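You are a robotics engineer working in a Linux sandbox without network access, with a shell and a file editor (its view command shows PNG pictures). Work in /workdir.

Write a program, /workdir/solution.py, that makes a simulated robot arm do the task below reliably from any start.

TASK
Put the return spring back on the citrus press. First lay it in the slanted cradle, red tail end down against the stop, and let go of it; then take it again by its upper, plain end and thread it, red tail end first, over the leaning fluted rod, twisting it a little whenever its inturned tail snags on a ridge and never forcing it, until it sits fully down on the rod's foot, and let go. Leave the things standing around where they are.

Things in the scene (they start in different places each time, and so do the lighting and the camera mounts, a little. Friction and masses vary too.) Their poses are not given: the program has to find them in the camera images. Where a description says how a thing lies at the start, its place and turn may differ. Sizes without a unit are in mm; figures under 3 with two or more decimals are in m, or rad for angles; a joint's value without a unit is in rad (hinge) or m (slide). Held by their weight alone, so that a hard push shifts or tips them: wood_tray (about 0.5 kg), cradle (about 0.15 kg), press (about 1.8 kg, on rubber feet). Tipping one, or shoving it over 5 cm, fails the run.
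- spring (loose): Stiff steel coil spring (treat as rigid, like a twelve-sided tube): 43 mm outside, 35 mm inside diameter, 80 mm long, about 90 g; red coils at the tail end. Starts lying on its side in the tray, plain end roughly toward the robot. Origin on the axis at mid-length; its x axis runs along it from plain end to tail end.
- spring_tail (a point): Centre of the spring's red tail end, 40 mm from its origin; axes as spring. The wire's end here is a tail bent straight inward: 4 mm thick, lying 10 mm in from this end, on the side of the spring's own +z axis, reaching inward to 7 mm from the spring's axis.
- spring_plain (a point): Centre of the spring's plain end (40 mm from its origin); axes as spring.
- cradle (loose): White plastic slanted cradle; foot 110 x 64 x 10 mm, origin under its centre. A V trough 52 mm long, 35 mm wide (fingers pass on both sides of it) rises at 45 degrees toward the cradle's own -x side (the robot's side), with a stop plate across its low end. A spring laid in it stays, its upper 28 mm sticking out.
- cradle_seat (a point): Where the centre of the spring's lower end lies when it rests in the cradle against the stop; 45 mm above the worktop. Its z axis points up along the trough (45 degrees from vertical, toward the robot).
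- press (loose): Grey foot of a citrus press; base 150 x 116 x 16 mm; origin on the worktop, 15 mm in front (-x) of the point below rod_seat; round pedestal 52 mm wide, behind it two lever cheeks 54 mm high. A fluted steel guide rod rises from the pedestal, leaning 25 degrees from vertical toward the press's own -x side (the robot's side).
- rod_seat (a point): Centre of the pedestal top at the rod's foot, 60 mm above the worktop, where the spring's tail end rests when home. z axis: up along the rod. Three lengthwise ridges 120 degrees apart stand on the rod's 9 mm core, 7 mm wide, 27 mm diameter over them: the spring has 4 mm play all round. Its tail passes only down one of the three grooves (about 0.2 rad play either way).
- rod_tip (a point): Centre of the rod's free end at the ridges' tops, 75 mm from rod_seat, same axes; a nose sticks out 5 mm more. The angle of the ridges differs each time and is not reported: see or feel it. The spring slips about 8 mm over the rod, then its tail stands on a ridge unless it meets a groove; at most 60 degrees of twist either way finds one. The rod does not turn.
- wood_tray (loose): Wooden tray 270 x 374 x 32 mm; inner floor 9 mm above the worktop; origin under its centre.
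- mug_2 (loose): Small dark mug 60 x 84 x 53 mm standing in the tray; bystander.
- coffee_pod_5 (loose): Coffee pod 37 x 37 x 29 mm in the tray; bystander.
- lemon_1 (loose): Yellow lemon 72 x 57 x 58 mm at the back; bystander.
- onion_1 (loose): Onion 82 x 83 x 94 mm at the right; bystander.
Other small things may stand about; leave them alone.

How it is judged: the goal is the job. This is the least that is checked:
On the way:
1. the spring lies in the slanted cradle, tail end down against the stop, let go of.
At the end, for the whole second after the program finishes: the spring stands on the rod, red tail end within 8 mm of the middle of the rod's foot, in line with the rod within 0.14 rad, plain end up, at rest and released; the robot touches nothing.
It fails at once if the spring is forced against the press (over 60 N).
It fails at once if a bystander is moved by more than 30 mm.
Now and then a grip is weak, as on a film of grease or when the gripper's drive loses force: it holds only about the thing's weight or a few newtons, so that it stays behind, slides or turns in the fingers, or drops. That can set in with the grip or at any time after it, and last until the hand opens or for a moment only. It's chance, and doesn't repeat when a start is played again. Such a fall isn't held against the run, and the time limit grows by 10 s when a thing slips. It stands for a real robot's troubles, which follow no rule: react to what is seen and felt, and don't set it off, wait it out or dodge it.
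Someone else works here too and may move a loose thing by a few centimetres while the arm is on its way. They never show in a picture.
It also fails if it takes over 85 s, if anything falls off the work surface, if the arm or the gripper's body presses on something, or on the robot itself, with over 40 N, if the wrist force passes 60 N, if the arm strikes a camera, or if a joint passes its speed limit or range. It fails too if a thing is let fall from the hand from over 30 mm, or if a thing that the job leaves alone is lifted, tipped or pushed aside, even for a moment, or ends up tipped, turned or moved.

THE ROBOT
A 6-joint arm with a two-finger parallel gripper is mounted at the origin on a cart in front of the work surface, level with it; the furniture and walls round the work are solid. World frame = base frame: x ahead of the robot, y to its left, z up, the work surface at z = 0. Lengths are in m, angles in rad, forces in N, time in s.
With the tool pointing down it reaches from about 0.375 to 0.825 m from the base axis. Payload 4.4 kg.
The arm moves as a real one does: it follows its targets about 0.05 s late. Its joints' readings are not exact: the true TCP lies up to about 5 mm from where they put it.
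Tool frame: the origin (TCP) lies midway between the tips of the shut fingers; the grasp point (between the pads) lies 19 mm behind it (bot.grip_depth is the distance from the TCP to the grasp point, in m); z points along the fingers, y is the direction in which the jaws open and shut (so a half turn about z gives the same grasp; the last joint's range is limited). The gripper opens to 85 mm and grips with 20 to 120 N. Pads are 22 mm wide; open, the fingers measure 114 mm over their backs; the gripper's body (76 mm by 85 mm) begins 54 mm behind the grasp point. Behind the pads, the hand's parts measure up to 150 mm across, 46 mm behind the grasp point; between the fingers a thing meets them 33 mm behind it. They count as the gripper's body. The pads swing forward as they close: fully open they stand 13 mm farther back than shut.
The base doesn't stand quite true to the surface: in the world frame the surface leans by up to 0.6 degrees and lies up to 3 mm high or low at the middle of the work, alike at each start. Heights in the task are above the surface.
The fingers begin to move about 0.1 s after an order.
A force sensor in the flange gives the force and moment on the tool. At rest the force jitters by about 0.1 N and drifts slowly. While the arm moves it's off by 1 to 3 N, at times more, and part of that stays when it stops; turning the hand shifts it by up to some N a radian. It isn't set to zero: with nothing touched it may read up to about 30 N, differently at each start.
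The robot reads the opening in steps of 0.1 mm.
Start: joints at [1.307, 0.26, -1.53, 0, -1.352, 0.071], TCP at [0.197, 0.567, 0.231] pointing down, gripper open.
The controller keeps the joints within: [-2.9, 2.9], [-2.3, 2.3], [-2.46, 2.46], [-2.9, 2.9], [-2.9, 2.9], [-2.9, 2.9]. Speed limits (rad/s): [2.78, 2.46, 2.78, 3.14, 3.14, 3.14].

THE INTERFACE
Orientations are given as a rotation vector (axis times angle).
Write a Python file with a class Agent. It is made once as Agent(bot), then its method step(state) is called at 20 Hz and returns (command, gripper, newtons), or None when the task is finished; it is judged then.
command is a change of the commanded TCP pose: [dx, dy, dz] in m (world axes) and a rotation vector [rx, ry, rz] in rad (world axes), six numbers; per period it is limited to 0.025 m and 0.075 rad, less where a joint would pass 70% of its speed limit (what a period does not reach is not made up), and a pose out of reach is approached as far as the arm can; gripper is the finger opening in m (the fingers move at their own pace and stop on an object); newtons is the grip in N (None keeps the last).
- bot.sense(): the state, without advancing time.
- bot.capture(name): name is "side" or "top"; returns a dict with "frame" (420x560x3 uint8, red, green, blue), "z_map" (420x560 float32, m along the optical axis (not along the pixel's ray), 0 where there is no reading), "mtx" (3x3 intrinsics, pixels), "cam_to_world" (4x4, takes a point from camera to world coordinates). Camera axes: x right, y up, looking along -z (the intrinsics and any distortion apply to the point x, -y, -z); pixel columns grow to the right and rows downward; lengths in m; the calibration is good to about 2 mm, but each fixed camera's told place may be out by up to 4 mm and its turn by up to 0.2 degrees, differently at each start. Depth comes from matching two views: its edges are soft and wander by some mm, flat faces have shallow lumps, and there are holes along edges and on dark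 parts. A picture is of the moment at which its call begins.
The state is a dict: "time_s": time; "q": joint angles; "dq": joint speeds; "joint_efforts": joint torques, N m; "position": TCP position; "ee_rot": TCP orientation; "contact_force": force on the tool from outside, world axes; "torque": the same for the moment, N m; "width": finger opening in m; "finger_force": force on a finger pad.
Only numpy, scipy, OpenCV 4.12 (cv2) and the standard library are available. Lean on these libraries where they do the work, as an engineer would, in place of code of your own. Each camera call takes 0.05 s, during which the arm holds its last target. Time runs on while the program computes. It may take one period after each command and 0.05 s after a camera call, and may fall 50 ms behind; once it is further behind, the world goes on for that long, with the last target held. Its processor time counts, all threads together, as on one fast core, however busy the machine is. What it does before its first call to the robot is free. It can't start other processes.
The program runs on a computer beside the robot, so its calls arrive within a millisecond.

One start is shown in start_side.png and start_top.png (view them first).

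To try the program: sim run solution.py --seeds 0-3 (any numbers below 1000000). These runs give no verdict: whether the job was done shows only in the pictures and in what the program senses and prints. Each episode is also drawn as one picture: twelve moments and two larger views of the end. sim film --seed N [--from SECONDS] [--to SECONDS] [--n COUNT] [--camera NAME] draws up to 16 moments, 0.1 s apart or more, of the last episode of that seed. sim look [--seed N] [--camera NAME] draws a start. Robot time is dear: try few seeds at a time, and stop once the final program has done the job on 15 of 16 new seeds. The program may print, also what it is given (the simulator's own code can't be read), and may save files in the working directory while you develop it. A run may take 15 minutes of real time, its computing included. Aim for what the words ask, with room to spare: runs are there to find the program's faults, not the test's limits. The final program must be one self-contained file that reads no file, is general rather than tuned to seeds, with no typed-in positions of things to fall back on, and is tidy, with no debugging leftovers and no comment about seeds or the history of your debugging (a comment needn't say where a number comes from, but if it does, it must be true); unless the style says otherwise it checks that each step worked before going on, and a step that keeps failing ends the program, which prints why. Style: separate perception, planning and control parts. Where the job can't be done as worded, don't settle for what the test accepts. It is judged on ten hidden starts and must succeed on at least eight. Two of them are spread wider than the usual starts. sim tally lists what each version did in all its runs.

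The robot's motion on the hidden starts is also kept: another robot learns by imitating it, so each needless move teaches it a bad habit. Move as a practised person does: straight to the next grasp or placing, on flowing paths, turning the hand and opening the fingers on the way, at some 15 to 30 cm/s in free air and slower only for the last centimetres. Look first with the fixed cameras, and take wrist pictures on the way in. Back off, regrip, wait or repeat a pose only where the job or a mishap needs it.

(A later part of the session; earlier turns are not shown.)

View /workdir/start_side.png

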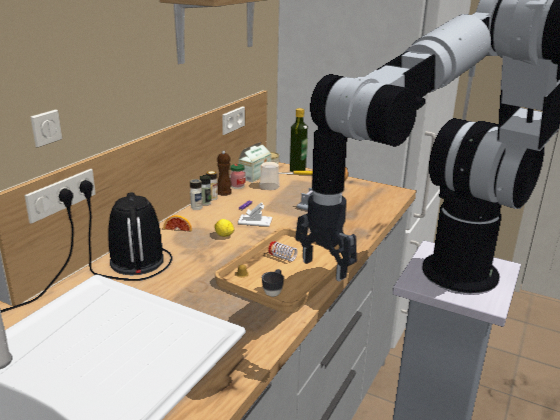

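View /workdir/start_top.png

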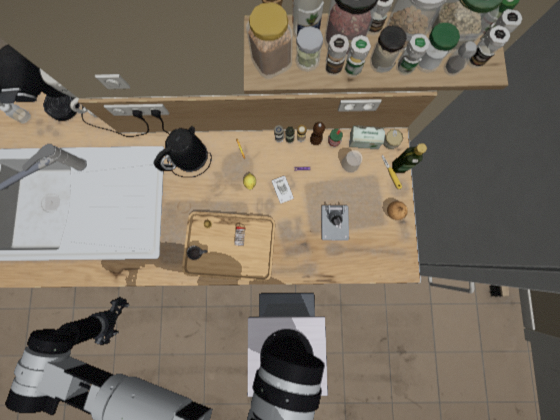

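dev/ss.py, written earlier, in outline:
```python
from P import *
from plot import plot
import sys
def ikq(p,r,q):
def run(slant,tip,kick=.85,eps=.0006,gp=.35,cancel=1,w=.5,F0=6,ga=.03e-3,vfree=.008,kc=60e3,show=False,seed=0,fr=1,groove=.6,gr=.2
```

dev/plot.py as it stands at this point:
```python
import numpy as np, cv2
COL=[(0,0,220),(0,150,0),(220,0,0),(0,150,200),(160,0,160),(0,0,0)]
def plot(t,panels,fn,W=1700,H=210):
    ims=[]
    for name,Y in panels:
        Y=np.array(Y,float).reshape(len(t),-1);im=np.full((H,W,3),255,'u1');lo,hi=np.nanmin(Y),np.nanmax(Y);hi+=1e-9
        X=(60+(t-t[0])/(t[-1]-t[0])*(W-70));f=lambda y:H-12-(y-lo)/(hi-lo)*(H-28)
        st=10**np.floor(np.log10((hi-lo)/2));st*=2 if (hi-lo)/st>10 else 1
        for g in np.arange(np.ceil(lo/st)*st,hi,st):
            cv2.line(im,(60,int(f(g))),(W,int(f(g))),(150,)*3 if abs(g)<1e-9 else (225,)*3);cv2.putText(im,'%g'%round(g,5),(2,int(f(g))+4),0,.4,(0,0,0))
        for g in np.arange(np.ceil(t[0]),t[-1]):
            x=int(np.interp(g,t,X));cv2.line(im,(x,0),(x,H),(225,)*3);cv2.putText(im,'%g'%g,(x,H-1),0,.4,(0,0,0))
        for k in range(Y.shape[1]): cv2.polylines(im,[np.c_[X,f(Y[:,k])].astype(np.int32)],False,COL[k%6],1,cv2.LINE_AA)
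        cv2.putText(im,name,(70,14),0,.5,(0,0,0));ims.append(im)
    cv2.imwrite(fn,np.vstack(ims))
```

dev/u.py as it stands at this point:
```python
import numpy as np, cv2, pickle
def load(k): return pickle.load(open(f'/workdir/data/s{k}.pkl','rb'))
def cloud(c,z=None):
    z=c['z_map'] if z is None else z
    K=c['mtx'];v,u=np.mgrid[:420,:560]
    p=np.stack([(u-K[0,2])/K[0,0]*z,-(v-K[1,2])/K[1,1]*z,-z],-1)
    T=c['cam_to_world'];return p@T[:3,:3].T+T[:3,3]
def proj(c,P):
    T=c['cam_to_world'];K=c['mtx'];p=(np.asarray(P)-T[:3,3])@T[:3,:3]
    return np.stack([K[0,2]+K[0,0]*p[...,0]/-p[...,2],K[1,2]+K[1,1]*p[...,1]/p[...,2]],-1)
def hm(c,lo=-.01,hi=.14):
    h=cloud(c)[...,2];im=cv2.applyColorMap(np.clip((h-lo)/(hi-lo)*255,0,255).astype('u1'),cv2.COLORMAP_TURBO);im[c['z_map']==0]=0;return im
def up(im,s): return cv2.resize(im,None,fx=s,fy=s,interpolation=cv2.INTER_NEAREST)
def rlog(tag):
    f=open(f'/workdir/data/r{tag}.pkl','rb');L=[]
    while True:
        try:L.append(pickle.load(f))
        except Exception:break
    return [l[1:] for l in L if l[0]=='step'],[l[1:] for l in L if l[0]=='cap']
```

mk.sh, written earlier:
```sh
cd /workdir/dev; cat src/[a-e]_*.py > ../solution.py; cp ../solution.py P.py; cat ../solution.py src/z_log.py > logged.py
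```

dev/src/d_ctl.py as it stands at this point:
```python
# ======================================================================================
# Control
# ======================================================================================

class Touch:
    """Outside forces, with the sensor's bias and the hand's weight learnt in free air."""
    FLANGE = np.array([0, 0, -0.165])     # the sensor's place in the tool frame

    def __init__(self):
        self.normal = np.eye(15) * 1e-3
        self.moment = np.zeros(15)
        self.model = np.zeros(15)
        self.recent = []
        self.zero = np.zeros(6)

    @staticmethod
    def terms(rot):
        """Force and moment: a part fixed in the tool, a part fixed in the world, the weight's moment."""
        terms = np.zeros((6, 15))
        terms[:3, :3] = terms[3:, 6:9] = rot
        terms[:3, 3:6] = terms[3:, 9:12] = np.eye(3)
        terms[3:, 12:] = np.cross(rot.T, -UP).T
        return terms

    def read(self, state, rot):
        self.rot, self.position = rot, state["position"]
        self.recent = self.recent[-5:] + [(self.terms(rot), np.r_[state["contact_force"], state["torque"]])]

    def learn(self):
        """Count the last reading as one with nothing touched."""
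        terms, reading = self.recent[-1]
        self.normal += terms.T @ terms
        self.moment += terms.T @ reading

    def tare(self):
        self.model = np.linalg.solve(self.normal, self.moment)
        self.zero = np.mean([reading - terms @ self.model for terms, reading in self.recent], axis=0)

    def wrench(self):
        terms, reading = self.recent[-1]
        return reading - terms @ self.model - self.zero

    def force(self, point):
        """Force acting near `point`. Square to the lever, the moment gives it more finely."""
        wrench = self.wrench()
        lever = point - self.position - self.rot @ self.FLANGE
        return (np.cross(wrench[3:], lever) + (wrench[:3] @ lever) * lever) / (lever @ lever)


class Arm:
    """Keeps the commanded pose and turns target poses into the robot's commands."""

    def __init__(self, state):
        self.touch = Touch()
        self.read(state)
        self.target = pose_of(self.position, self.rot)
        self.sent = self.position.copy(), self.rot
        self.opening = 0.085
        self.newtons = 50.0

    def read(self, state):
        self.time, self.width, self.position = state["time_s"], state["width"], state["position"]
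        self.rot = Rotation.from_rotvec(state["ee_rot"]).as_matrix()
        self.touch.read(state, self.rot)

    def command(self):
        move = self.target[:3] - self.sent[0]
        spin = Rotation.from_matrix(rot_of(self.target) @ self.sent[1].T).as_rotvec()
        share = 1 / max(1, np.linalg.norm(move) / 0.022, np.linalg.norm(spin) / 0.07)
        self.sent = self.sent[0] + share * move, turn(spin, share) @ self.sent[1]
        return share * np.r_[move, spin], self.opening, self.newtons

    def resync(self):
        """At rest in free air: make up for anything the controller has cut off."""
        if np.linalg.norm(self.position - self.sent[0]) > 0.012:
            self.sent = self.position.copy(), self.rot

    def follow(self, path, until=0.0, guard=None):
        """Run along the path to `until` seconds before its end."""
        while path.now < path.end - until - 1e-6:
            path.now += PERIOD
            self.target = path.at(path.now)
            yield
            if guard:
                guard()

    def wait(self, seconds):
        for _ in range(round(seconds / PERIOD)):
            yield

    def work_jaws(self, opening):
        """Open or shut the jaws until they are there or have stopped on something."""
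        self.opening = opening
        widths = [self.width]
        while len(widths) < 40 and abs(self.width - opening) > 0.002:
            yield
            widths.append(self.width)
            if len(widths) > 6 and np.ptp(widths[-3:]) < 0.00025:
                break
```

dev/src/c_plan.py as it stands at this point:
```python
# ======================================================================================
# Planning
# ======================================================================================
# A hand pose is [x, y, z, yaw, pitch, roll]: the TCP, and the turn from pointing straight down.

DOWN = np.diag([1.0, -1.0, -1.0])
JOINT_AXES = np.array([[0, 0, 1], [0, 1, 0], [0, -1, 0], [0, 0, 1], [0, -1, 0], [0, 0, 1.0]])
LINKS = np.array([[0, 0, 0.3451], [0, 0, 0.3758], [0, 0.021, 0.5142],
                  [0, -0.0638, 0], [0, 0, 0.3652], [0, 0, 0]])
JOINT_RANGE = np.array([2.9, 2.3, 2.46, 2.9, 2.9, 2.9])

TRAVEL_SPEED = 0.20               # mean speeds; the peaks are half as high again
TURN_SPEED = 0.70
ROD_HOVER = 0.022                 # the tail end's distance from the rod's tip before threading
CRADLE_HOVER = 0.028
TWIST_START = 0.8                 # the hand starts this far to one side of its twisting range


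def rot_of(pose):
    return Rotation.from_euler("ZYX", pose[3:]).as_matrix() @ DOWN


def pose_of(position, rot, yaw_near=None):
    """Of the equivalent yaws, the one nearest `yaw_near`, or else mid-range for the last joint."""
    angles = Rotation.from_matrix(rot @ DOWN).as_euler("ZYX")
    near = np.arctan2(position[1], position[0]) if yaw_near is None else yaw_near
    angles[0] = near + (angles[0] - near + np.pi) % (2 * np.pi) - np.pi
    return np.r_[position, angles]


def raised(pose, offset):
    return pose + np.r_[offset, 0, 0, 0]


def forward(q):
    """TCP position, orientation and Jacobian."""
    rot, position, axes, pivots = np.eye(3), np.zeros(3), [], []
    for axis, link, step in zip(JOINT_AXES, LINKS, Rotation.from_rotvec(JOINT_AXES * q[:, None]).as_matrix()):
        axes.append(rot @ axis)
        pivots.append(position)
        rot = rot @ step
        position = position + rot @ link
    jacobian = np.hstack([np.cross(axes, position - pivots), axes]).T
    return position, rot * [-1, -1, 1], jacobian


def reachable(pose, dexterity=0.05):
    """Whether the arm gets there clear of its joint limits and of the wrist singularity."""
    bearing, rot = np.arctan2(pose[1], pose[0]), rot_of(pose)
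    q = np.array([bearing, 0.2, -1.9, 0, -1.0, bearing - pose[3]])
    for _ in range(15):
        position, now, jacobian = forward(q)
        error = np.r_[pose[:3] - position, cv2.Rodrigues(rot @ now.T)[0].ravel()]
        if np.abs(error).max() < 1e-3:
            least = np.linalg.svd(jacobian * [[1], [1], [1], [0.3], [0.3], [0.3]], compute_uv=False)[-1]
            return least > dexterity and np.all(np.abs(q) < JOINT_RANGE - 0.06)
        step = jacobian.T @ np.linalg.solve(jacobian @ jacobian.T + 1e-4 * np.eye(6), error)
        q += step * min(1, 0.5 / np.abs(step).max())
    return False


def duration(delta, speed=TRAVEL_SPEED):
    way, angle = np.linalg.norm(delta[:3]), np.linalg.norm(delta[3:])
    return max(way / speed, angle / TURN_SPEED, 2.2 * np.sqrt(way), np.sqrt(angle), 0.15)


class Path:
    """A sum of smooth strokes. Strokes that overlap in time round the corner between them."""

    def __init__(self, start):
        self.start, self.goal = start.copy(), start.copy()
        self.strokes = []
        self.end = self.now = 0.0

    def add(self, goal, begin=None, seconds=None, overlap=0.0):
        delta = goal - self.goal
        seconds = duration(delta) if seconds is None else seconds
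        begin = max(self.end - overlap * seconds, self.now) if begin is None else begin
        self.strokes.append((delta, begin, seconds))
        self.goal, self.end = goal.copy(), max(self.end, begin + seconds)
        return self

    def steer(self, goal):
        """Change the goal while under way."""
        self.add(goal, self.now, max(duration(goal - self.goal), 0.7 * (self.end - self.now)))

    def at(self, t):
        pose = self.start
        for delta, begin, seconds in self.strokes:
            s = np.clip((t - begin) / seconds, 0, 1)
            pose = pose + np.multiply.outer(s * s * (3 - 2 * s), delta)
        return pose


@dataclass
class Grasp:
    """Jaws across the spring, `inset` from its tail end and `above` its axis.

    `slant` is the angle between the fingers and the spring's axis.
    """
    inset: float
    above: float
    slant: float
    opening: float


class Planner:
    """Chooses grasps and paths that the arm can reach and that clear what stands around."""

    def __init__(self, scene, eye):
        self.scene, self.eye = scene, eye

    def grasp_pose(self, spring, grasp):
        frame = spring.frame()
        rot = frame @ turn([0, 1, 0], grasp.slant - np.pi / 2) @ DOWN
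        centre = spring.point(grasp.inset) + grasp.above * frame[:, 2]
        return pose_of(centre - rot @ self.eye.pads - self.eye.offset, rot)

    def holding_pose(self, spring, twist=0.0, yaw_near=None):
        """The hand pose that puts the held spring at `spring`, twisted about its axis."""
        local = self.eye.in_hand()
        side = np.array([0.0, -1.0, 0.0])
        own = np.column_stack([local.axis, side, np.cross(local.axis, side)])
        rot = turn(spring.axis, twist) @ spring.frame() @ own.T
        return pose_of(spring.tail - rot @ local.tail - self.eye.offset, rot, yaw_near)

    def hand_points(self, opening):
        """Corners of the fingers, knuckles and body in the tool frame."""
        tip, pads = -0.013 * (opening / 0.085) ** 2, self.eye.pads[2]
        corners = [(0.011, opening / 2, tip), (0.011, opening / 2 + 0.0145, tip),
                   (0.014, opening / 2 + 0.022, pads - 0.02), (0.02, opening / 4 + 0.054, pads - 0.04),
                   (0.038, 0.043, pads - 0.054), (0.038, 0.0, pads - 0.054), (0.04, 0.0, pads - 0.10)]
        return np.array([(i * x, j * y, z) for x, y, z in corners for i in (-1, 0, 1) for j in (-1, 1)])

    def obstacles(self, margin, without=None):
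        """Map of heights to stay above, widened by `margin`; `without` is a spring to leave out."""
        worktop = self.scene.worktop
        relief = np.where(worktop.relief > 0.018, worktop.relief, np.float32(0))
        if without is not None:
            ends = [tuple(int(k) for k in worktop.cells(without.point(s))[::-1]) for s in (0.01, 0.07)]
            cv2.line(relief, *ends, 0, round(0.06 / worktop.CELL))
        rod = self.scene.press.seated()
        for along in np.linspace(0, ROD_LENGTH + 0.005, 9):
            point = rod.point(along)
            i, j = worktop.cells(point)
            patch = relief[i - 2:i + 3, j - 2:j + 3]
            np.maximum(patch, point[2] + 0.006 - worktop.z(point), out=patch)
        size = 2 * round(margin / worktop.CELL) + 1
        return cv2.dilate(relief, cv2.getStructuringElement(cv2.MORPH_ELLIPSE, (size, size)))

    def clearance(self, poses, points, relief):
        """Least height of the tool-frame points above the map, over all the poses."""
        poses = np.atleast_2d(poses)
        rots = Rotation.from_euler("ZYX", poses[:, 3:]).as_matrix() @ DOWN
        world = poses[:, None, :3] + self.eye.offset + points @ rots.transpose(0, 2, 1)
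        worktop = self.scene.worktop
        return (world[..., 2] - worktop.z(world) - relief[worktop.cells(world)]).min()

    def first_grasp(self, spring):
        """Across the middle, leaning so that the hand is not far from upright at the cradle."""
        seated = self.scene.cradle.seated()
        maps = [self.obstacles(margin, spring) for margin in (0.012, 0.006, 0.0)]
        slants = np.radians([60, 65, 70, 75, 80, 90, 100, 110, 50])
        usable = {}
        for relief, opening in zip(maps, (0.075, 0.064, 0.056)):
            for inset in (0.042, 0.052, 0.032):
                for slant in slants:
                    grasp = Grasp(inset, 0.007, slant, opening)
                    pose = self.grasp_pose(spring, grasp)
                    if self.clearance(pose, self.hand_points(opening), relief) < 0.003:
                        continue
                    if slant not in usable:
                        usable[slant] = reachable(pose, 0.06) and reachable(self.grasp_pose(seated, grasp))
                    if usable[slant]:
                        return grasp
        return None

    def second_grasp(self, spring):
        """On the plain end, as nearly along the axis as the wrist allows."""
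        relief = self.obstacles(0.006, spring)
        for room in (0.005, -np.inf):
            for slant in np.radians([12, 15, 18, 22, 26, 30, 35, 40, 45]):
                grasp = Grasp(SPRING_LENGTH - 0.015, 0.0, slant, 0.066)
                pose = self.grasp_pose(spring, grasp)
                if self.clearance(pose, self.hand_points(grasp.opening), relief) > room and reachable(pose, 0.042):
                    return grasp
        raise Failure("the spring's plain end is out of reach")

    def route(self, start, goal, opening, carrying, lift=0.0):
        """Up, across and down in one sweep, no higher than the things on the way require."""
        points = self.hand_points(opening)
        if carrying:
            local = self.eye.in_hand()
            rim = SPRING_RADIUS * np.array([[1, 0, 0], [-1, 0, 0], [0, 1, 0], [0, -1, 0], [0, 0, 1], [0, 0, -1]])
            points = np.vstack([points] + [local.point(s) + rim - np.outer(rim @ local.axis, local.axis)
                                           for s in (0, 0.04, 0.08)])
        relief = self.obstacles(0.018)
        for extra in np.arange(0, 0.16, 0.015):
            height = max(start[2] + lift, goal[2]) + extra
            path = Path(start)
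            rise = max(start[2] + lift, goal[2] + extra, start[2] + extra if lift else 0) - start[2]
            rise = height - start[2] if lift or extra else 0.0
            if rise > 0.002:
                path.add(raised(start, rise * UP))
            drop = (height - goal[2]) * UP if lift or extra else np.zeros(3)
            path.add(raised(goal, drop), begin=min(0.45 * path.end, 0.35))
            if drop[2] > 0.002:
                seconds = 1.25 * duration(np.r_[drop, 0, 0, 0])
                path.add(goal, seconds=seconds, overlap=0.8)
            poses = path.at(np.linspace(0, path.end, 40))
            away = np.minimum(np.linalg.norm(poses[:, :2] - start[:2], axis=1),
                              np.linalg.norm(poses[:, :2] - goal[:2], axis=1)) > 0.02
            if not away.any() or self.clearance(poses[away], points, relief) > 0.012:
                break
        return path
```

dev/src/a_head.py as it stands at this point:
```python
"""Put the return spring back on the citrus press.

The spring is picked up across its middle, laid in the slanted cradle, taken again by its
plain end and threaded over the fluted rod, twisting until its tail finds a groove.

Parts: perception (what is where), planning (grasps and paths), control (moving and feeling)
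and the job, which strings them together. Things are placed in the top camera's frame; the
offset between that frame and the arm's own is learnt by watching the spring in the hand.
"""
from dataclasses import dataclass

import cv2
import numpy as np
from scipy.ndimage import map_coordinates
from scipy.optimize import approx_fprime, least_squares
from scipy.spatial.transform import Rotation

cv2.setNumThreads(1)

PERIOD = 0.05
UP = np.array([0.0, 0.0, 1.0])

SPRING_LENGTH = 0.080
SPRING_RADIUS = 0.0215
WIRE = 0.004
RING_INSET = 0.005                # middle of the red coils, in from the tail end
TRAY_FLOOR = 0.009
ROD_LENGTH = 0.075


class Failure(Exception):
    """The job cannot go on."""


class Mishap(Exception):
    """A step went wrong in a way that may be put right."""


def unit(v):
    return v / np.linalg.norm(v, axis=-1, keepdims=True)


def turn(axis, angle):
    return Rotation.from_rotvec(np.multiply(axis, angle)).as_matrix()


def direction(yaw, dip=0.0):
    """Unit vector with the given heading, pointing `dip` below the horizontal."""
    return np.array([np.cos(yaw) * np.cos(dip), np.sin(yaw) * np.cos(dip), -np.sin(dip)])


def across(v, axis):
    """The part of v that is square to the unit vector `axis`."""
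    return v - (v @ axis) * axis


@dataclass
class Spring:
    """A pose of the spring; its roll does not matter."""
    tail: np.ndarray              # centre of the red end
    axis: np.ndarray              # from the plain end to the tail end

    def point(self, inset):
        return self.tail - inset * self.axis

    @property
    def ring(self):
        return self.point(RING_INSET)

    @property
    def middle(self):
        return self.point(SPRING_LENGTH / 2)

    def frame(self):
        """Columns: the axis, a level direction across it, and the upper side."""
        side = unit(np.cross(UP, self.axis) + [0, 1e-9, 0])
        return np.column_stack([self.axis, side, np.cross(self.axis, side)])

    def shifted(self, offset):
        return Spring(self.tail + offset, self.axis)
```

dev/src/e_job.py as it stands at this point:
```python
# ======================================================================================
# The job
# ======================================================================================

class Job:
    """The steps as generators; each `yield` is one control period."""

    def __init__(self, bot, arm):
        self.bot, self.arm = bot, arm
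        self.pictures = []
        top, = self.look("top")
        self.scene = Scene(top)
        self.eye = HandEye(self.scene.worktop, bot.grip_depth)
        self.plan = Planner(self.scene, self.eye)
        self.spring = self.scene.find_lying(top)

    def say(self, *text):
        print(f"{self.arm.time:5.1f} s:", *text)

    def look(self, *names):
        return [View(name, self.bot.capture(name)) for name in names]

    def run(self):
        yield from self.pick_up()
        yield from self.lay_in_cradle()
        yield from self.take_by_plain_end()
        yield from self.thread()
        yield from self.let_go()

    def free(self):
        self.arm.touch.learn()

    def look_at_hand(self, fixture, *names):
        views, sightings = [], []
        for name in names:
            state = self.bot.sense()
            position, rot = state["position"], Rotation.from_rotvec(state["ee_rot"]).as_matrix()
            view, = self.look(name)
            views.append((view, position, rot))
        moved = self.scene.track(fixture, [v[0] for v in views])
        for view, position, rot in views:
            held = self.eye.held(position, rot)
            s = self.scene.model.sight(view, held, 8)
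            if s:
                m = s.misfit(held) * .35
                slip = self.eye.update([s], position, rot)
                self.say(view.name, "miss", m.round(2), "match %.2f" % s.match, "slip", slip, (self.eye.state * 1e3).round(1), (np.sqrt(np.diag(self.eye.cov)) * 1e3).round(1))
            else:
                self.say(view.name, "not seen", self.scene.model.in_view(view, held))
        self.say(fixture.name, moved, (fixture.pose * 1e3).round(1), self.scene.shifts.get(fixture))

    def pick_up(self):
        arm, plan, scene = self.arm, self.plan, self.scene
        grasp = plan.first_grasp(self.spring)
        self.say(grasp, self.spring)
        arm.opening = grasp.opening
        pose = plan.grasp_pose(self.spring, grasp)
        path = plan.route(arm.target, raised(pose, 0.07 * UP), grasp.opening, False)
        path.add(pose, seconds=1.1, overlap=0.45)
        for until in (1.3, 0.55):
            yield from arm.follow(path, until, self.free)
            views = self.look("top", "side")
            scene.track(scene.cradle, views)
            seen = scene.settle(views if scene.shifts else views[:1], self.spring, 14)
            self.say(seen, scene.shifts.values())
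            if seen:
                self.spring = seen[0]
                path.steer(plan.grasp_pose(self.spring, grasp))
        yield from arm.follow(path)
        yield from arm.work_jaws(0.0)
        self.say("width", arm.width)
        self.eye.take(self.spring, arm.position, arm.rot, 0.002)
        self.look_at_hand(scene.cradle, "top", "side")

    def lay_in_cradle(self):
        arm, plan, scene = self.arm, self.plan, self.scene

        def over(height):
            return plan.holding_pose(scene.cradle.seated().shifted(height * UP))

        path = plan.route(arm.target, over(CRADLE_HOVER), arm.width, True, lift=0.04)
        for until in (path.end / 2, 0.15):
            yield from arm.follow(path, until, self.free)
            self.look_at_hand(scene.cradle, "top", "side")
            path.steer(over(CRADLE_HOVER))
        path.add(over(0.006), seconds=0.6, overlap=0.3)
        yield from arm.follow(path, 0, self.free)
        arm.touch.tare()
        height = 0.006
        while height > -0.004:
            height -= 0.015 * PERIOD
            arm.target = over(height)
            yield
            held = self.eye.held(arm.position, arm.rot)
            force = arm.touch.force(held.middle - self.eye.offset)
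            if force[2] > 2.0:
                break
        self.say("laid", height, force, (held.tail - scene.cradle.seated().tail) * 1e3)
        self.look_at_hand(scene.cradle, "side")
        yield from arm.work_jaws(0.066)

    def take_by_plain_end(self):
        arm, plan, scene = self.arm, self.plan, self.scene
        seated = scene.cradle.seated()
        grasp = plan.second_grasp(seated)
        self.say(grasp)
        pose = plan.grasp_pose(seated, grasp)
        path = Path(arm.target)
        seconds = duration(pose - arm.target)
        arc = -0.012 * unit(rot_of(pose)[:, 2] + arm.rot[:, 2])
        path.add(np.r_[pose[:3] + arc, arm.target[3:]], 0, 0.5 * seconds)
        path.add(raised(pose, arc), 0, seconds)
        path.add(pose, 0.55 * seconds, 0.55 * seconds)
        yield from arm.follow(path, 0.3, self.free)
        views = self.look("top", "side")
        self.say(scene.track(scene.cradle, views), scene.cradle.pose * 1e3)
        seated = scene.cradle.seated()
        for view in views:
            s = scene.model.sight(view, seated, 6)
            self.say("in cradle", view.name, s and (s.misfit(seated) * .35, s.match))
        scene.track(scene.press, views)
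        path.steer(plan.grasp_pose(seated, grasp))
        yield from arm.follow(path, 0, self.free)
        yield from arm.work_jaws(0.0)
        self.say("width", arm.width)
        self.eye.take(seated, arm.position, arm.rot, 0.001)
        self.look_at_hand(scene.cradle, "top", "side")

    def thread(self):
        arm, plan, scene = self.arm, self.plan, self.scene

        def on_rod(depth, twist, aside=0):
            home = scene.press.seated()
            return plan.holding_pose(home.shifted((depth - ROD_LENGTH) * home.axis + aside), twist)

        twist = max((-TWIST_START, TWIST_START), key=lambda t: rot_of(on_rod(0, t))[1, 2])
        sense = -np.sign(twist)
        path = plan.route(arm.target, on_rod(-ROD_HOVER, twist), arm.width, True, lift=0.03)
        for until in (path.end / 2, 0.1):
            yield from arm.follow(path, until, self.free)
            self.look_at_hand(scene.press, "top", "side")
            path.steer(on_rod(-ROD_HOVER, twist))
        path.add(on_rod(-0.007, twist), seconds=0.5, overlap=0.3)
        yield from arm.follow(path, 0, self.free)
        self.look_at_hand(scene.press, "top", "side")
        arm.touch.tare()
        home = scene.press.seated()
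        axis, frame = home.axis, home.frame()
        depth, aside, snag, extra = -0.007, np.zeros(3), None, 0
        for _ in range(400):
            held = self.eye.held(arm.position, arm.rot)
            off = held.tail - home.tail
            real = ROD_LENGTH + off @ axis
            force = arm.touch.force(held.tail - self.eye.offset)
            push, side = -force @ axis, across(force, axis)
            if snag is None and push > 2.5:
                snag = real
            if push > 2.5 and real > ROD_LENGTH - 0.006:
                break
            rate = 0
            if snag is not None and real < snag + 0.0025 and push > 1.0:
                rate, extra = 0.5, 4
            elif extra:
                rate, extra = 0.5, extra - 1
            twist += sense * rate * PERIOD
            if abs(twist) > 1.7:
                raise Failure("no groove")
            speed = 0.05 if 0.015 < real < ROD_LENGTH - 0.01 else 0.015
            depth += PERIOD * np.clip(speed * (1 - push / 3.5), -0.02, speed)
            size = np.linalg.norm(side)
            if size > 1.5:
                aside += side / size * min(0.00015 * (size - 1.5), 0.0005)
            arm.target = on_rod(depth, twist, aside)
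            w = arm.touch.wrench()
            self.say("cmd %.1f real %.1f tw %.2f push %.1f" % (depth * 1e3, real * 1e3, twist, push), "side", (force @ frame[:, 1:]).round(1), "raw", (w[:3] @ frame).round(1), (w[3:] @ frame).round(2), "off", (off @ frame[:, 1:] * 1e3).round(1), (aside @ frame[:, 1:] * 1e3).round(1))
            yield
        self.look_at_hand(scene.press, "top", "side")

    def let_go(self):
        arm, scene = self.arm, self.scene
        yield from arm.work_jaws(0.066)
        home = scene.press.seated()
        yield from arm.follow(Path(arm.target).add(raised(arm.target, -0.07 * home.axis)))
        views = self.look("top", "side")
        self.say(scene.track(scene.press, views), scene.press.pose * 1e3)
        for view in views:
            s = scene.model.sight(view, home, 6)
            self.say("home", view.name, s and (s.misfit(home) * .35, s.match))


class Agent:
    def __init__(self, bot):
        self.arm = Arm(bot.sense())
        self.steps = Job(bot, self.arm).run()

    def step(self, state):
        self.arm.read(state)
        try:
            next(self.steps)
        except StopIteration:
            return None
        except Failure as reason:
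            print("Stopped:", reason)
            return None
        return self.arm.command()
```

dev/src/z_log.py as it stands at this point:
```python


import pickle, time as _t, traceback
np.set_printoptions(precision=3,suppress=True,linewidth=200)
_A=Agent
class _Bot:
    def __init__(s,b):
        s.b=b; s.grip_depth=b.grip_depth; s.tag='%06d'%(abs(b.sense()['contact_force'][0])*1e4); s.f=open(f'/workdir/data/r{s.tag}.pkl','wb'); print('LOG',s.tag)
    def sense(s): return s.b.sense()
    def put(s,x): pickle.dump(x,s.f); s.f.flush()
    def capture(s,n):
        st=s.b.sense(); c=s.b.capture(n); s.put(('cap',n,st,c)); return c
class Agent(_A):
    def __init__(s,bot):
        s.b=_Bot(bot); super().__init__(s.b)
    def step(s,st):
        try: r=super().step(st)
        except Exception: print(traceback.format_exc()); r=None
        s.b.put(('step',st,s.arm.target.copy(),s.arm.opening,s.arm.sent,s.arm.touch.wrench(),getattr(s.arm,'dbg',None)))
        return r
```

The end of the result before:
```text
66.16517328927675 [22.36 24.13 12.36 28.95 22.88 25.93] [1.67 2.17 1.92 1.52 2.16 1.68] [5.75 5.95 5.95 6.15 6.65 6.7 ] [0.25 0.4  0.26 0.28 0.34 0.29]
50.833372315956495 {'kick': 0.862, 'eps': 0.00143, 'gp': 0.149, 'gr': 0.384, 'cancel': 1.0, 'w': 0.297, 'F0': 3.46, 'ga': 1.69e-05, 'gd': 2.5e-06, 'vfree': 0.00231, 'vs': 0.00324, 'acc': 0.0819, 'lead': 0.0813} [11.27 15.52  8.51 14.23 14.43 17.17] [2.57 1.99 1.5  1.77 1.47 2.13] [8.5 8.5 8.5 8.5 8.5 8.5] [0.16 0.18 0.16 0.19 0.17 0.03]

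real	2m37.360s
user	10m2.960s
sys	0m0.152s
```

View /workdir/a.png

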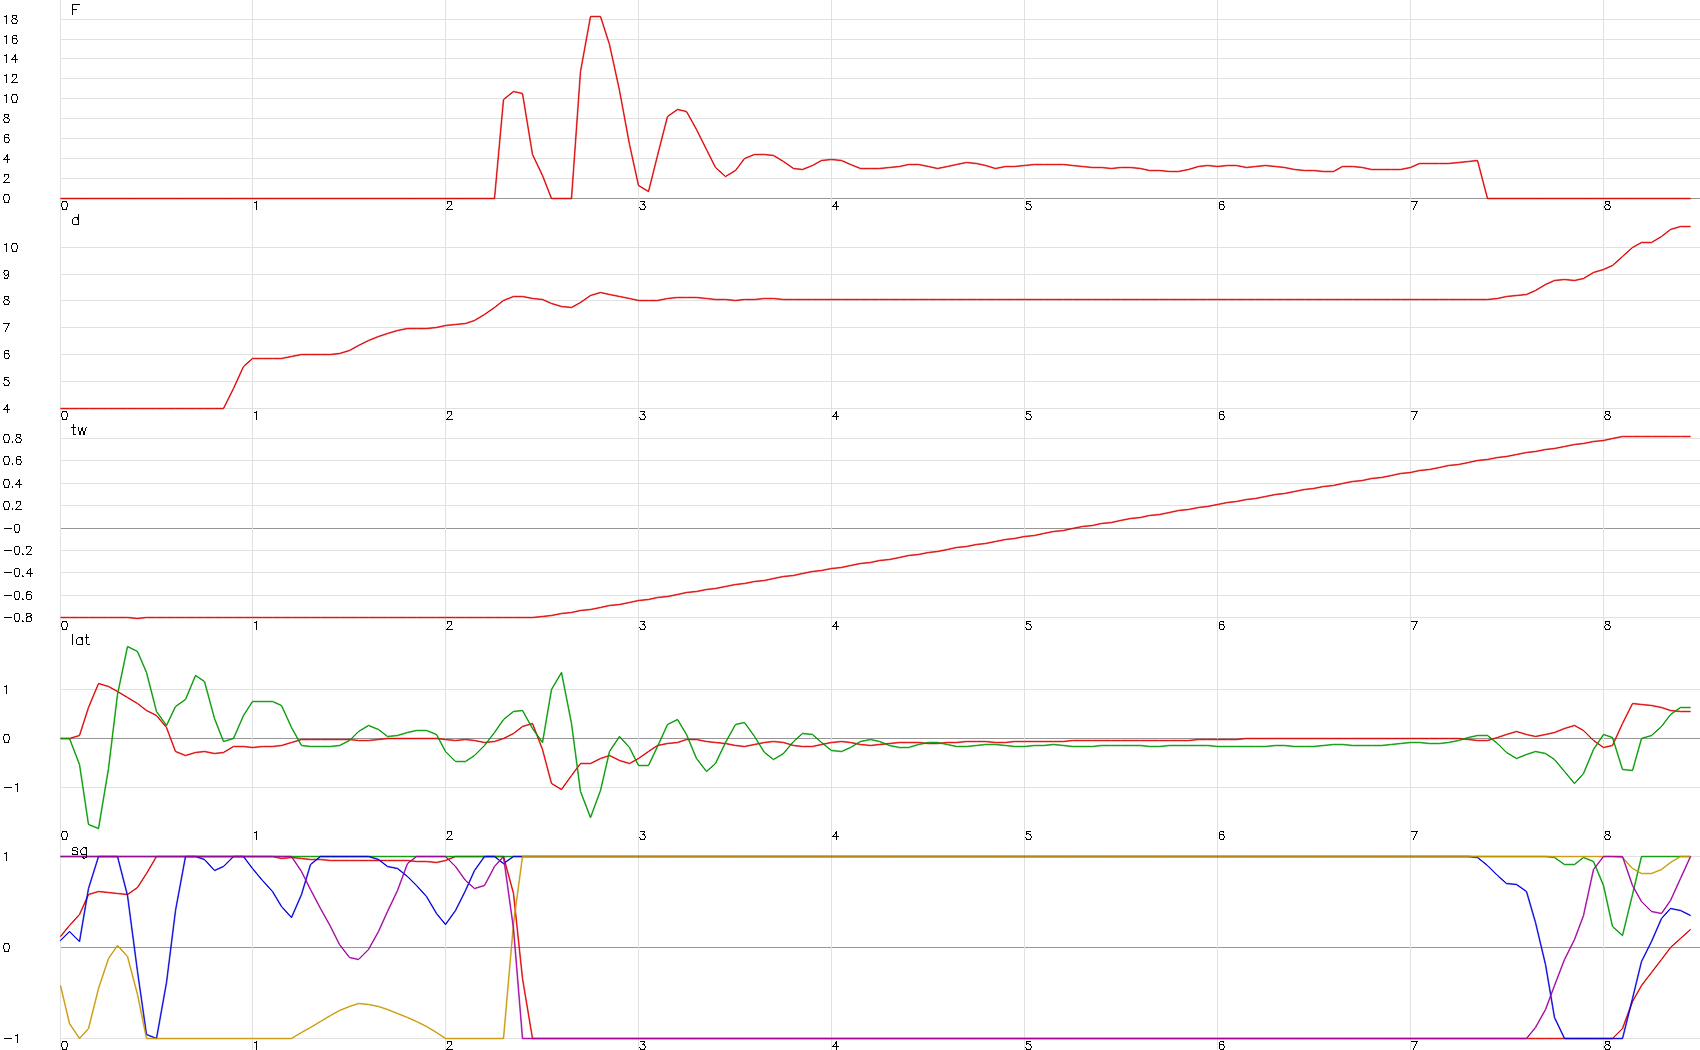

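```bash
cd /workdir/dev; python3 - <<'E'
s=open('src/d_ctl.py').read()
s=s[:s.index('class Arm:')]+'''class Arm:
    """Moves the arm accurately in spite of its joints' friction.

    A joint stands still until its target leads by SLACK, which would cost some millimetres at
    each reversal. So the command is worked out joint by joint: the slack is taken up at once,
    the joint's own slow integrator is cancelled, and what is left is fed back.
    """
    SLACK = 0.85e-3 * np.array([4.4, 4.2, 5.7, 4.3, 4.8, 4.0])
    REVERSAL = 0.0013             # joint travel over which the slack is taken up
    INTEGRATOR = 4.0              # 1/s; it works while all joints are slower than INTEGRATING
    INTEGRATING = 0.3
    FEEDBACK = 0.15
    JOINT_STEP = 0.075

    def __init__(self, state):
        self.touch = Touch()
        self.time = state["time_s"]
        self.read(state)
        self.sent = self.sent_before = self.wanted = self.wanted_before = self.q
        self.side = np.zeros(6)   # against which side of its slack each joint is driven
        self.step = None
        self.target = pose_of(self.position, self.rot)
        self.opening, self.newtons = 0.085, GRIP_FORCE

    def read(self, state):
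        self.elapsed, self.time = state["time_s"] - self.time, state["time_s"]
        self.q, self.dq = state["q"], state["dq"]
        self.width, self.squeeze = state["width"], state["finger_force"]
        self.position, self.rot = state["position"], Rotation.from_rotvec(state["ee_rot"]).as_matrix()
        self.touch.read(state, self.rot)

    def velocity(self, point):
        motion = forward(self.q)[2] @ self.dq
        return motion[:3] + np.cross(motion[3:], point - self.position)

    def drive(self, point, shift, spin):
        """In place of a target for this period: shift `point` and turn the hand about it."""
        motion = np.r_[shift - np.cross(spin, point - self.position), spin]
        self.step = np.linalg.solve(forward(self.q)[2], motion)
        self.wanted_before, self.wanted = self.q, self.q + 0.8 * self.step
        self.target = pose_of(*forward(self.wanted)[:2], self.target[3])

    def stop(self):
        """Stay where the arm is now."""
        self.wanted = self.wanted_before = self.q
        self.target = pose_of(self.position, self.rot, self.target[3])

    def command(self):
        lag = 0.8 if self.elapsed < 1.5 * PERIOD else 0.1
        step, self.step = self.step, None
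        if step is None:
            error = self.wanted - lag * (self.wanted - self.wanted_before) - self.q
            error -= np.clip(error, -0.0004, 0.0004)
            advance = solve_joints(self.target, self.wanted, 3)[0] - self.wanted
            advance /= max(1, np.abs(advance).max() / self.JOINT_STEP)
            self.wanted_before, self.wanted = self.wanted, self.wanted + advance
            step = advance + self.FEEDBACK * error
        side = np.clip(self.side + step / self.REVERSAL, -1, 1)
        step = step + self.SLACK * (side - self.side)
        if np.abs(self.dq).max() < self.INTEGRATING:
            lead = self.sent - lag * (self.sent - self.sent_before) - self.q
            step -= self.INTEGRATOR * min(self.elapsed, 0.15) * lead
        self.side = side
        step = np.clip(self.sent + step, -JOINT_RANGE + 0.01, JOINT_RANGE - 0.01) - self.sent
        position, rot, jacobian = forward(self.sent)
        motion = jacobian @ step
        step /= max(1, np.linalg.norm(motion[:3]) / 0.023, np.linalg.norm(motion[3:]) / 0.07)
        self.sent_before, self.sent = self.sent, self.sent + step
        new_position, new_rot, _ = forward(self.sent)
        return np.r_[new_position - position, rotation_between(rot, new_rot)], self.opening, self.newtons

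    def follow(self, path, until=0.0, guard=None):
        """Run along the path to `until` seconds before its end."""
        while path.now < path.end - until - 1e-6:
            path.now += PERIOD
            self.target = path.at(path.now)
            yield
            if guard:
                guard()

    def work_jaws(self, opening):
        """Open or shut the jaws until they are there or have stopped on something."""
        self.opening = opening
        widths = [self.width]
        while len(widths) < 40 and abs(self.width - opening) > 0.002:
            yield
            widths.append(self.width)
            if len(widths) > 6 and np.ptp(widths[-3:]) < 0.00025:
                break


'''
open('src/d_ctl.py','w').write(s)
s=open('src/c_plan.py').read()
a=s.index('def reachable');b=s.index('def duration')
s=s[:a]+'''def solve_joints(pose, q, rounds):
    """Joint angles near q for a hand pose, and the Jacobian there (None if it is not reached)."""
    rot = rot_of(pose)
    for _ in range(rounds):
        position, now, jacobian = forward(q)
        error = np.r_[pose[:3] - position, rotation_between(now, rot)]
        step = jacobian.T @ np.linalg.solve(jacobian @ jacobian.T + 1e-5 * np.eye(6), error)
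        q = q + step / max(1, np.abs(step).max() / 0.5)
        if np.abs(error).max() < 1e-3:
            return q, jacobian
    return q, None


def reachable(pose, dexterity=0.05):
    """Whether the arm gets there clear of its joint limits and of the wrist singularity."""
    bearing = np.arctan2(pose[1], pose[0])
    q, jacobian = solve_joints(pose, np.array([bearing, 0.2, -1.9, 0, -1.0, bearing - pose[3]]), 12)
    if jacobian is None or np.any(np.abs(q) > JOINT_RANGE - 0.06):
        return False
    return np.linalg.svd(jacobian * [[1], [1], [1], [0.3], [0.3], [0.3]], compute_uv=False)[-1] > dexterity


'''+s[b:]
s=s.replace("TRAVEL_SPEED =","GRIP_FORCE = 25.0                 # light, so that the spring would slip before it is forced\nTRAVEL_SPEED =")
s=s.replace("            rise = max(start[2] + lift, goal[2] + extra, start[2] + extra if lift else 0) - start[2]\n","")
open('src/c_plan.py','w').write(s)
s=open('src/a_head.py').read()
s=s.replace("def direction(",'''def rotation_between(start, end):
    """Rotation vector, in world axes, that turns one orientation into another."""
    return Rotation.from_matrix(end @ start.T).as_rotvec()


def direction(''')
open('src/a_head.py','w').write(s)

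s=open('src/e_job.py').read()
a=s.index("        path.add(over(0.006)");b=s.index("        self.look_at_hand(scene.cradle, \"side\")")
s=s[:a]+'''        path.add(over(0.007), seconds=0.6, overlap=0.3)
        yield from arm.follow(path, 0.15, self.free)
        arm.touch.tare()
        seated = scene.cradle.seated()
        for _ in range(60):
            held = self.eye.held(arm.position, arm.rot)
            point, off = held.middle - self.eye.offset, held.middle - seated.middle
            force = arm.touch.force(point)
            if force[2] > 2.0 or off[2] < 0.001:
                break
            speed = np.clip(3 * off[2], 0.006, 0.03)
            arm.drive(point, -speed * PERIOD * UP - 0.15 * across(off, UP), 0.2 * rotation_between(arm.rot, rot_of(path.goal)))
            yield
        arm.stop()
        self.say("laid", force, (held.tail - scene.cradle.seated().tail) * 1e3)
        arm.opening = 0.066
        yield
'''+s[b:]
a=s.index("        path.add(on_rod(-0.007");b=s.index("    def let_go")
s=s[:a]+'''        path.add(on_rod(-0.008, twist), seconds=0.5, overlap=0.3)
        yield from arm.follow(path, 0.15, self.free)
        self.look_at_hand(scene.press, "top", "side")
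        arm.touch.tare()
        home = scene.press.seated()
        axis, frame = home.axis, home.frame()
        aside, snag, rate, speed, first = np.zeros(3), None, 0.0, 0.02, rot_of(on_rod(0, 0))
        for _ in range(400):
            held = self.eye.held(arm.position, arm.rot)
            point, off = held.tail - self.eye.offset, held.tail - home.tail
            depth = ROD_LENGTH + off @ axis
            twist = rotation_between(first, arm.rot) @ axis
            force = arm.touch.force(point)
            push, side = -force @ axis, across(force, axis)
            if push > 2.5:
                snag = depth
                if depth > ROD_LENGTH - 0.006:
                    break
            stuck = snag is not None and depth < snag + 0.0012
            rate += np.clip(0.4 * stuck - rate, -0.2, 0.08)
            if abs(twist) > 1.5:
                raise Failure("no groove")
            if stuck:
                want = 0.004 if rate > 0.39 else -0.001
            elif depth < 0.013:
                want = np.clip(4 * (-0.001 - depth), 0.007, 0.03)
            else:
                want = np.clip(4 * (ROD_LENGTH - 0.003 - depth), 0.006, 0.06)
            speed = min(want, speed + 0.01)
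            advance = speed * PERIOD if push < 1.5 else np.clip(1.6e-5 * (4 - push), -0.001, 1)
            size = np.linalg.norm(side)
            if size > 1.5:
                aside += side / size * min(0.00008 * (size - 1.5), 0.0004)
            drift = across(off + 0.07 * arm.velocity(point), axis) - aside
            arm.drive(point, advance * axis - 0.15 * drift, sense * rate * PERIOD * axis + 0.3 * np.cross(held.axis, axis))
            w = arm.touch.wrench()
            arm.dbg = np.r_[depth * 1e3, twist, push, force @ frame[:, 1:], w[:3] @ frame, (w[3:] - np.cross(point - arm.position - arm.rot @ arm.touch.FLANGE, w[:3])) @ frame, off @ frame[:, 1:] * 1e3, aside @ frame[:, 1:] * 1e3]
            yield
        arm.dbg = None
        arm.stop()
        self.say("seated", depth, push)
        arm.opening = 0.066
        yield
        self.look_at_hand(scene.press, "top", "side")

'''+s[b:]
open('src/e_job.py','w').write(s)
s=open('src/z_log.py').read()
s=s.replace("s.arm.sent,","forward(s.arm.sent)[:2],")
open('src/z_log.py','w').write(s)
E
sh mk.sh; cat > fake.py <<'E'
from P import *
from ss import Kp,Kd,Jm,f,fs,b,tau,dl,ikq
from plot import plot
q=np.array([1.307,.26,-1.53,0,-1.352,.071]);v=np.zeros(6);qt=q.copy();I=np.zeros(6);hist=[q.copy()]*2;t=0
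def st():
    p,r,_=forward(q);return dict(time_s=t,q=q.copy(),dq=v.copy(),width=.08,finger_force=0,position=p,ee_rot=Rotation.from_matrix(r).as_rotvec(),contact_force=np.zeros(3),torque=np.zeros(3))
arm=Arm(st());P=Path(arm.target).add(np.array([.55,.25,.1,.2,-.4,0])).add(np.array([.55,.25,.02,.2,-.4,0]),seconds=1.1,overlap=.45)
P.add(P.goal,seconds=1).add(raised(P.goal,.06*UP)).add(np.array([.55,-.1,.12,0,.35,0]),overlap=.15).add(np.array([.55,-.1,.08,0,.35,0]),overlap=.7).add(P.goal,seconds=.6).add(np.array([.53,-.1,.09,0,-.55,0])).add(P.goal,seconds=1)
cp,cr,_=forward(q);L=[];T=[];prev=[arm.target[:3]]*2
def adv(u):
    global q,v,qt,I,t
    hist.append(u);n=50;h=.001
    for i in range(n):
        s=(i*h-dl)/.05;U=hist[-2]+s*(hist[-1]-hist[-2] if s>0 else hist[-2]-hist[-3])
        vt=(U-qt)/tau;qt=qt+vt*h;I=I+(abs(v).max()<.3)*4*Kp*(qt-q)*h
        Tq=Kp*(qt-q)+Kd*(vt-v)+I;ww=v+h*(Tq-b*v)/Jm;v=np.sign(ww)*np.maximum(abs(ww)-(f+fs*np.exp(-abs(v)/.01))*h/Jm,0);q=q+v*h
    t+=.05
for k,_ in enumerate(arm.follow(P)):
    if k in(40,52,110): adv(hist[-1]);adv(hist[-1]);prev=[prev[-1]]*2
    c=arm.command()[0];cp=cp+c[:3];cr=turn(c[3:],1)@cr;adv(ikq(cp,cr,hist[-1]));arm.read(st());prev.append(arm.target[:3])
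    L.append(np.r_[(arm.position-(.2*prev[-1]+.8*prev[-2]))*1e3,arm.velocity(arm.position),c[:3]*1e3]);T.append(t)
L=np.array(L);plot(np.array(T),[('err',L[:,:3]),('v',L[:,3:6]),('cmd',L[:,6:])],'../a.png')
E
python3 fake.py
```

View /workdir/a.png

```text
/workdir/dev/ss.py:8: RuntimeWarning: divide by zero encountered in scalar divide
  a,B,J=forward(q);d=np.linalg.solve(J,np.r_[p-a,cv2.Rodrigues(r@B.T)[0].ravel()]);q=q+d*min(1,.3/abs(d).max())
```

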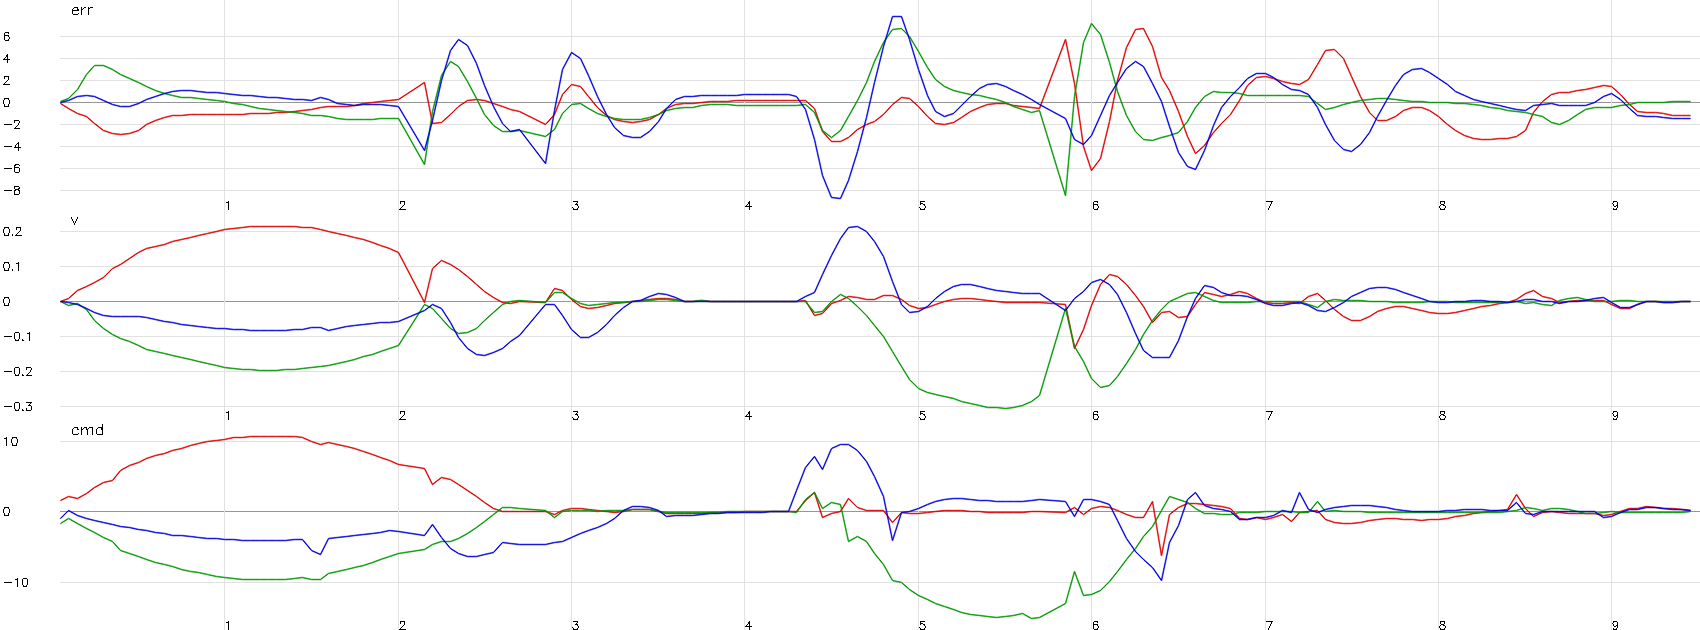

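```bash
cd /workdir/dev; sed -i 's/2.2 \* np.sqrt(way), np.sqrt(angle)/2.8 * np.sqrt(way), 1.2 * np.sqrt(angle)/' src/c_plan.py
python3 - <<'E'
s=open('src/e_job.py').read()
s=s.replace("for until in (path.end / 2, 0.15):","for until in (0.2,):").replace("for until in (path.end / 2, 0.1):","for until in (0.3,):")
open('src/e_job.py','w').write(s)
E
cat > pl.py <<'E'
from u import *
from plot import plot
from P import *
import sys
log,caps=rlog(sys.argv[1]);t=np.array([l[0]['time_s'] for l in log])
P=np.array([l[0]['position'] for l in log]);T=np.array([l[1][:3] for l in log]);W=np.array([l[4] for l in log])
e=np.zeros_like(P);e[2:]=P[2:]-(.2*T[1:-1]+.8*T[:-2])
V=np.array([np.linalg.norm((forward(l[0]['q'])[2]@l[0]['dq'])[:3]) for l in log])
F=np.array([l[0]['contact_force'] for l in log])
m=np.array([l[5] is not None for l in log]);pan=[('err',e*1e3),('speed',V),('z',P[:,2]),('F',F-F[0]),('width,squeeze',np.array([[l[0]['width']*1e3,l[0]['finger_force']] for l in log]))]
plot(t,pan,'/tmp/1.png',H=150);ims=[cv2.imread('/tmp/1.png')]
if m.any():
    D=np.array([l[5] for l in log if l[5] is not None])
    plot(t[m],[('depth',np.clip(D[:,0],-3,20)),('twist',D[:,1]),('push/raw',np.c_[D[:,2],-D[:,5]]),('side, raw side',D[:,[3,4,6,7]]),('moment',D[:,8:11]),('off, aside',D[:,11:15])],'/tmp/2.png',H=170);ims.append(cv2.imread('/tmp/2.png'))
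cv2.imwrite('/workdir/a.png',np.vstack(ims))
E
sh mk.sh; cd ..; sim run dev/logged.py --seeds 0-1
```

```text
seed 0: ran (22.64 s, 0.14 s of it while the program computed)
  peaks (forces smoothed over 0.04 s; joint_speed as a share of its limit): {'wrist_N': 38.87, 'joint_speed': 0.44}
  printed:
    LOG 045825
      0.2 s: Grasp(inset=0.042, above=0.007, slant=np.float64(1.2217304763960306), opening=0.075) Spring(tail=array([0.597, 0.275, 0.032]), axis=array([ 0.973,  0.229, -0.   ]))
      2.0 s: (Spring(tail=array([0.596, 0.275, 0.032]), axis=array([ 0.977,  0.214, -0.   ])), np.float32(0.84182745)) dict_values([array([0.938, 2.354])])
      2.8 s: (Spring(tail=array([0.595, 0.275, 0.032]), axis=array([ 0.985,  0.172, -0.   ])), np.float32(0.82026756)) dict_values([array([0.934, 2.353])])
      3.9 s: width 0.042768
      3.9 s: top miss [1.47 0.54] match 0.70 slip 0.0 [-0.8  5.1  0.1  2.1  0.2  0.9] [ 4.9  1.6  3.   5.   3.8 10. ]
      3.9 s: side miss [ 0.09 -0.37] match 0.71 slip 0.0 [-0.9  5.5  0.1  1.9  1.   0.2] [5.  1.5 3.  4.9 3.5 9.9]
      3.9 s: cradle False [ 553.5 -121.6  -49.6] [0.928 2.354]
      6.2 s: top not seen False
      6.2 s: side miss [0.89 0.24] match 0.82 slip 0.0 [ 1.6  6.3 -1.7  0.8 -1.4  0.4] [2.7 2.  2.5 2.9 2.3 9.9]
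      6.2 s: cradle False [ 553.5 -121.6  -49.6] [0.928 2.354]
      7.5 s: laid [1.048 0.758 3.728] [0.634 0.12  2.208]
      7.5 s: side miss [0.33 0.11] match 0.79 slip 0.0 [ 2.2  6.5 -2.   0.6 -1.9  0.5] [2.5 2.  2.4 2.8 2.2 9.9]
      7.5 s: cradle False [ 553.5 -121.6  -49.6] [0.928 2.354]
      7.8 s: Grasp(inset=0.065, above=0.0, slant=np.float64(0.2617993877991494), opening=0.066)
      9.0 s: True [ 551.888 -121.577  -70.731]
      9.0 s: in cradle top (array([0.086, 0.417]), np.float32(0.79409754))
      9.0 s: in cradle side (array([0.907, 0.091]), np.float32(0.7372861))
      9.8 s: width 0.042504
      9.8 s: top miss [-0.75  0.75] match 0.72 slip 0.0 [ 1.9  4.4 -2.6  1.4 -0.   4.8] [2.8 1.2 2.6 2.9 2.9 9.6]
      9.8 s: side miss [0.92 0.52] match 0.77 slip 0.0 [ 2.2  5.1 -2.3  2.2 -0.1 10.2] [2.8 1.2 2.6 2.8 2.8 9.3]
      9.8 s: cradle True [ 553.5 -124.4  -22.3] [0.928 2.354]
     11.5 s: top not seen False
     11.5 s: side miss [ 0.54 -0.22] match 0.50 slip 0.0 [ 3.6  5.7 -2.7  1.7 -0.1 10.2] [2.3 1.7 2.9 2.6 2.6 9.2]
     11.5 s: press False [ 615.4 -364.6  100.6] [0.617 1.885]
     12.1 s: top not seen False
     12.1 s: side miss [ 0.33 -0.12] match 0.50 slip 0.0 [ 4.1  6.  -2.8  1.5 -0.2 10.2] [2.1 1.7 2.9 2.5 2.6 9.2]
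     12.1 s: press False [ 615.4 -364.6   99.3] [0.552 1.888]
     20.2 s: seated 0.0697586061962444 22.360593666532658
     20.2 s: top not seen False
     20.2 s: side miss [-0.59 -1.02] match 0.71 slip 0.0 [ 1.8  6.2 -4.8  2.2  0.2 10.1] [2.3 2.2 2.8 2.1 2.5 9.2]
     20.2 s: press False [ 615.4 -364.6   99.3] [0.552 1.888]
     21.2 s: False [ 615.387 -364.612   99.307]
     21.2 s: home top None
     21.2 s: home side (array([-2.737, -1.176]), np.float32(0.68093264))
seed 1: ran (20.67 s, 0.12 s of it while the program computed)
  peaks (forces smoothed over 0.04 s; joint_speed as a share of its limit): {'wrist_N': 25.08, 'joint_speed': 0.48}
  printed:
    LOG 012155
      0.2 s: Grasp(inset=0.042, above=0.007, slant=np.float64(1.2217304763960306), opening=0.075) Spring(tail=array([0.506, 0.167, 0.034]), axis=array([ 0.859,  0.512, -0.   ]))
      2.1 s: (Spring(tail=array([0.508, 0.166, 0.034]), axis=array([ 0.869,  0.495, -0.   ])), np.float32(0.78328115)) dict_values([array([ 1.119, -0.888])])
      3.0 s: (Spring(tail=array([0.508, 0.166, 0.034]), axis=array([ 0.848,  0.529, -0.   ])), np.float32(0.7439549)) dict_values([array([ 1.129, -0.898])])
      4.1 s: width 0.042372
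      4.1 s: top miss [ 2.46 -1.8 ] match 0.69 slip 0.0 [-6.1  9.8  2.4 -0.5 -0.2 -0.1] [ 4.3  2.9  3.   5.   3.8 10. ]
      4.1 s: side miss [0.56 0.4 ] match 0.75 slip 0.0 [-5.8  9.5  2.4  0.6 -0.6  0.8] [4.3 2.9 3.  4.9 3.5 9.9]
      4.1 s: cradle False [618.7 -56.7 234. ] [ 1.11 -0.86]
      5.8 s: top not seen False
      5.8 s: side miss [ 0.77 -0.34] match 0.77 slip 0.0 [-5.4 10.  -0.   1.6 -2.6  1. ] [2.5 2.5 2.3 3.  2.2 9.9]
      5.8 s: cradle False [618.7 -56.7 234. ] [ 1.11 -0.86]
      7.6 s: laid [0.13  0.601 0.219] [ 0.733 -0.04   1.018]
      7.6 s: side miss [0.12 0.08] match 0.75 slip 0.0 [-5.2 10.1 -0.1  1.4 -2.8  1. ] [2.4 2.4 2.2 2.9 2.1 9.9]
      7.6 s: cradle False [618.7 -56.7 234. ] [ 1.11 -0.86]
      7.9 s: Grasp(inset=0.065, above=0.0, slant=np.float64(0.20943951023931956), opening=0.066)
      9.2 s: True [615.975 -58.664 227.576]
      9.2 s: in cradle top (array([0.029, 0.276]), np.float32(0.67713326))
      9.2 s: in cradle side (array([ 1.13 , -0.306]), np.float32(0.6821538))
     10.0 s: width 0.042504
     10.0 s: top miss [-0.17  0.97] match 0.73 slip 0.0 [-5.2  8.8 -0.2  1.4  0.5  5.4] [2.7 1.5 2.5 2.8 2.8 9.6]
     10.0 s: side miss [1.36 0.24] match 0.83 slip 0.0 [-4.8  9.5 -0.1  2.3  0.9 11.2] [2.7 1.4 2.5 2.8 2.8 9.3]
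     10.0 s: cradle True [618.8 -59.1 240.2] [ 1.11 -0.86]
     12.0 s: top not seen False
     12.0 s: side miss [ 0.77 -0.05] match 0.55 slip 0.0 [-2.3 10.5 -0.2  0.9  0.2 11.3] [1.9 1.9 2.8 2.4 2.6 9.3]
     12.0 s: press False [ 512.9 -185.5  -87.9] None
     12.6 s: top not seen False
     12.6 s: side miss [0.59 0.03] match 0.70 slip 0.0 [-1.  11.  -0.1  0.3 -0.  11.3] [1.6 1.9 2.8 2.3 2.6 9.3]
     12.6 s: press False [ 512.9 -185.5  -87.9] None
     18.2 s: seated 0.07006437968889147 14.370786046840125
     18.3 s: top not seen False
     18.3 s: side miss [-0.27 -0.66] match 0.72 slip 0.0 [-1.6 11.3 -0.6 -0.2  0.4 10.8] [1.7 2.  2.8 2.3 2.5 9.2]
     18.3 s: press False [ 512.9 -185.5  -87.9] None
     19.3 s: False [ 512.917 -185.456  -87.937]
     19.3 s: home top None
     19.3 s: home side (array([-2.671, -1.175]), np.float32(0.7422713))
seed 0 drawn, picture: /workdir/pics/film_13_0.png
seed 1 drawn, picture: /workdir/pics/film_13_1.png
2 run
```

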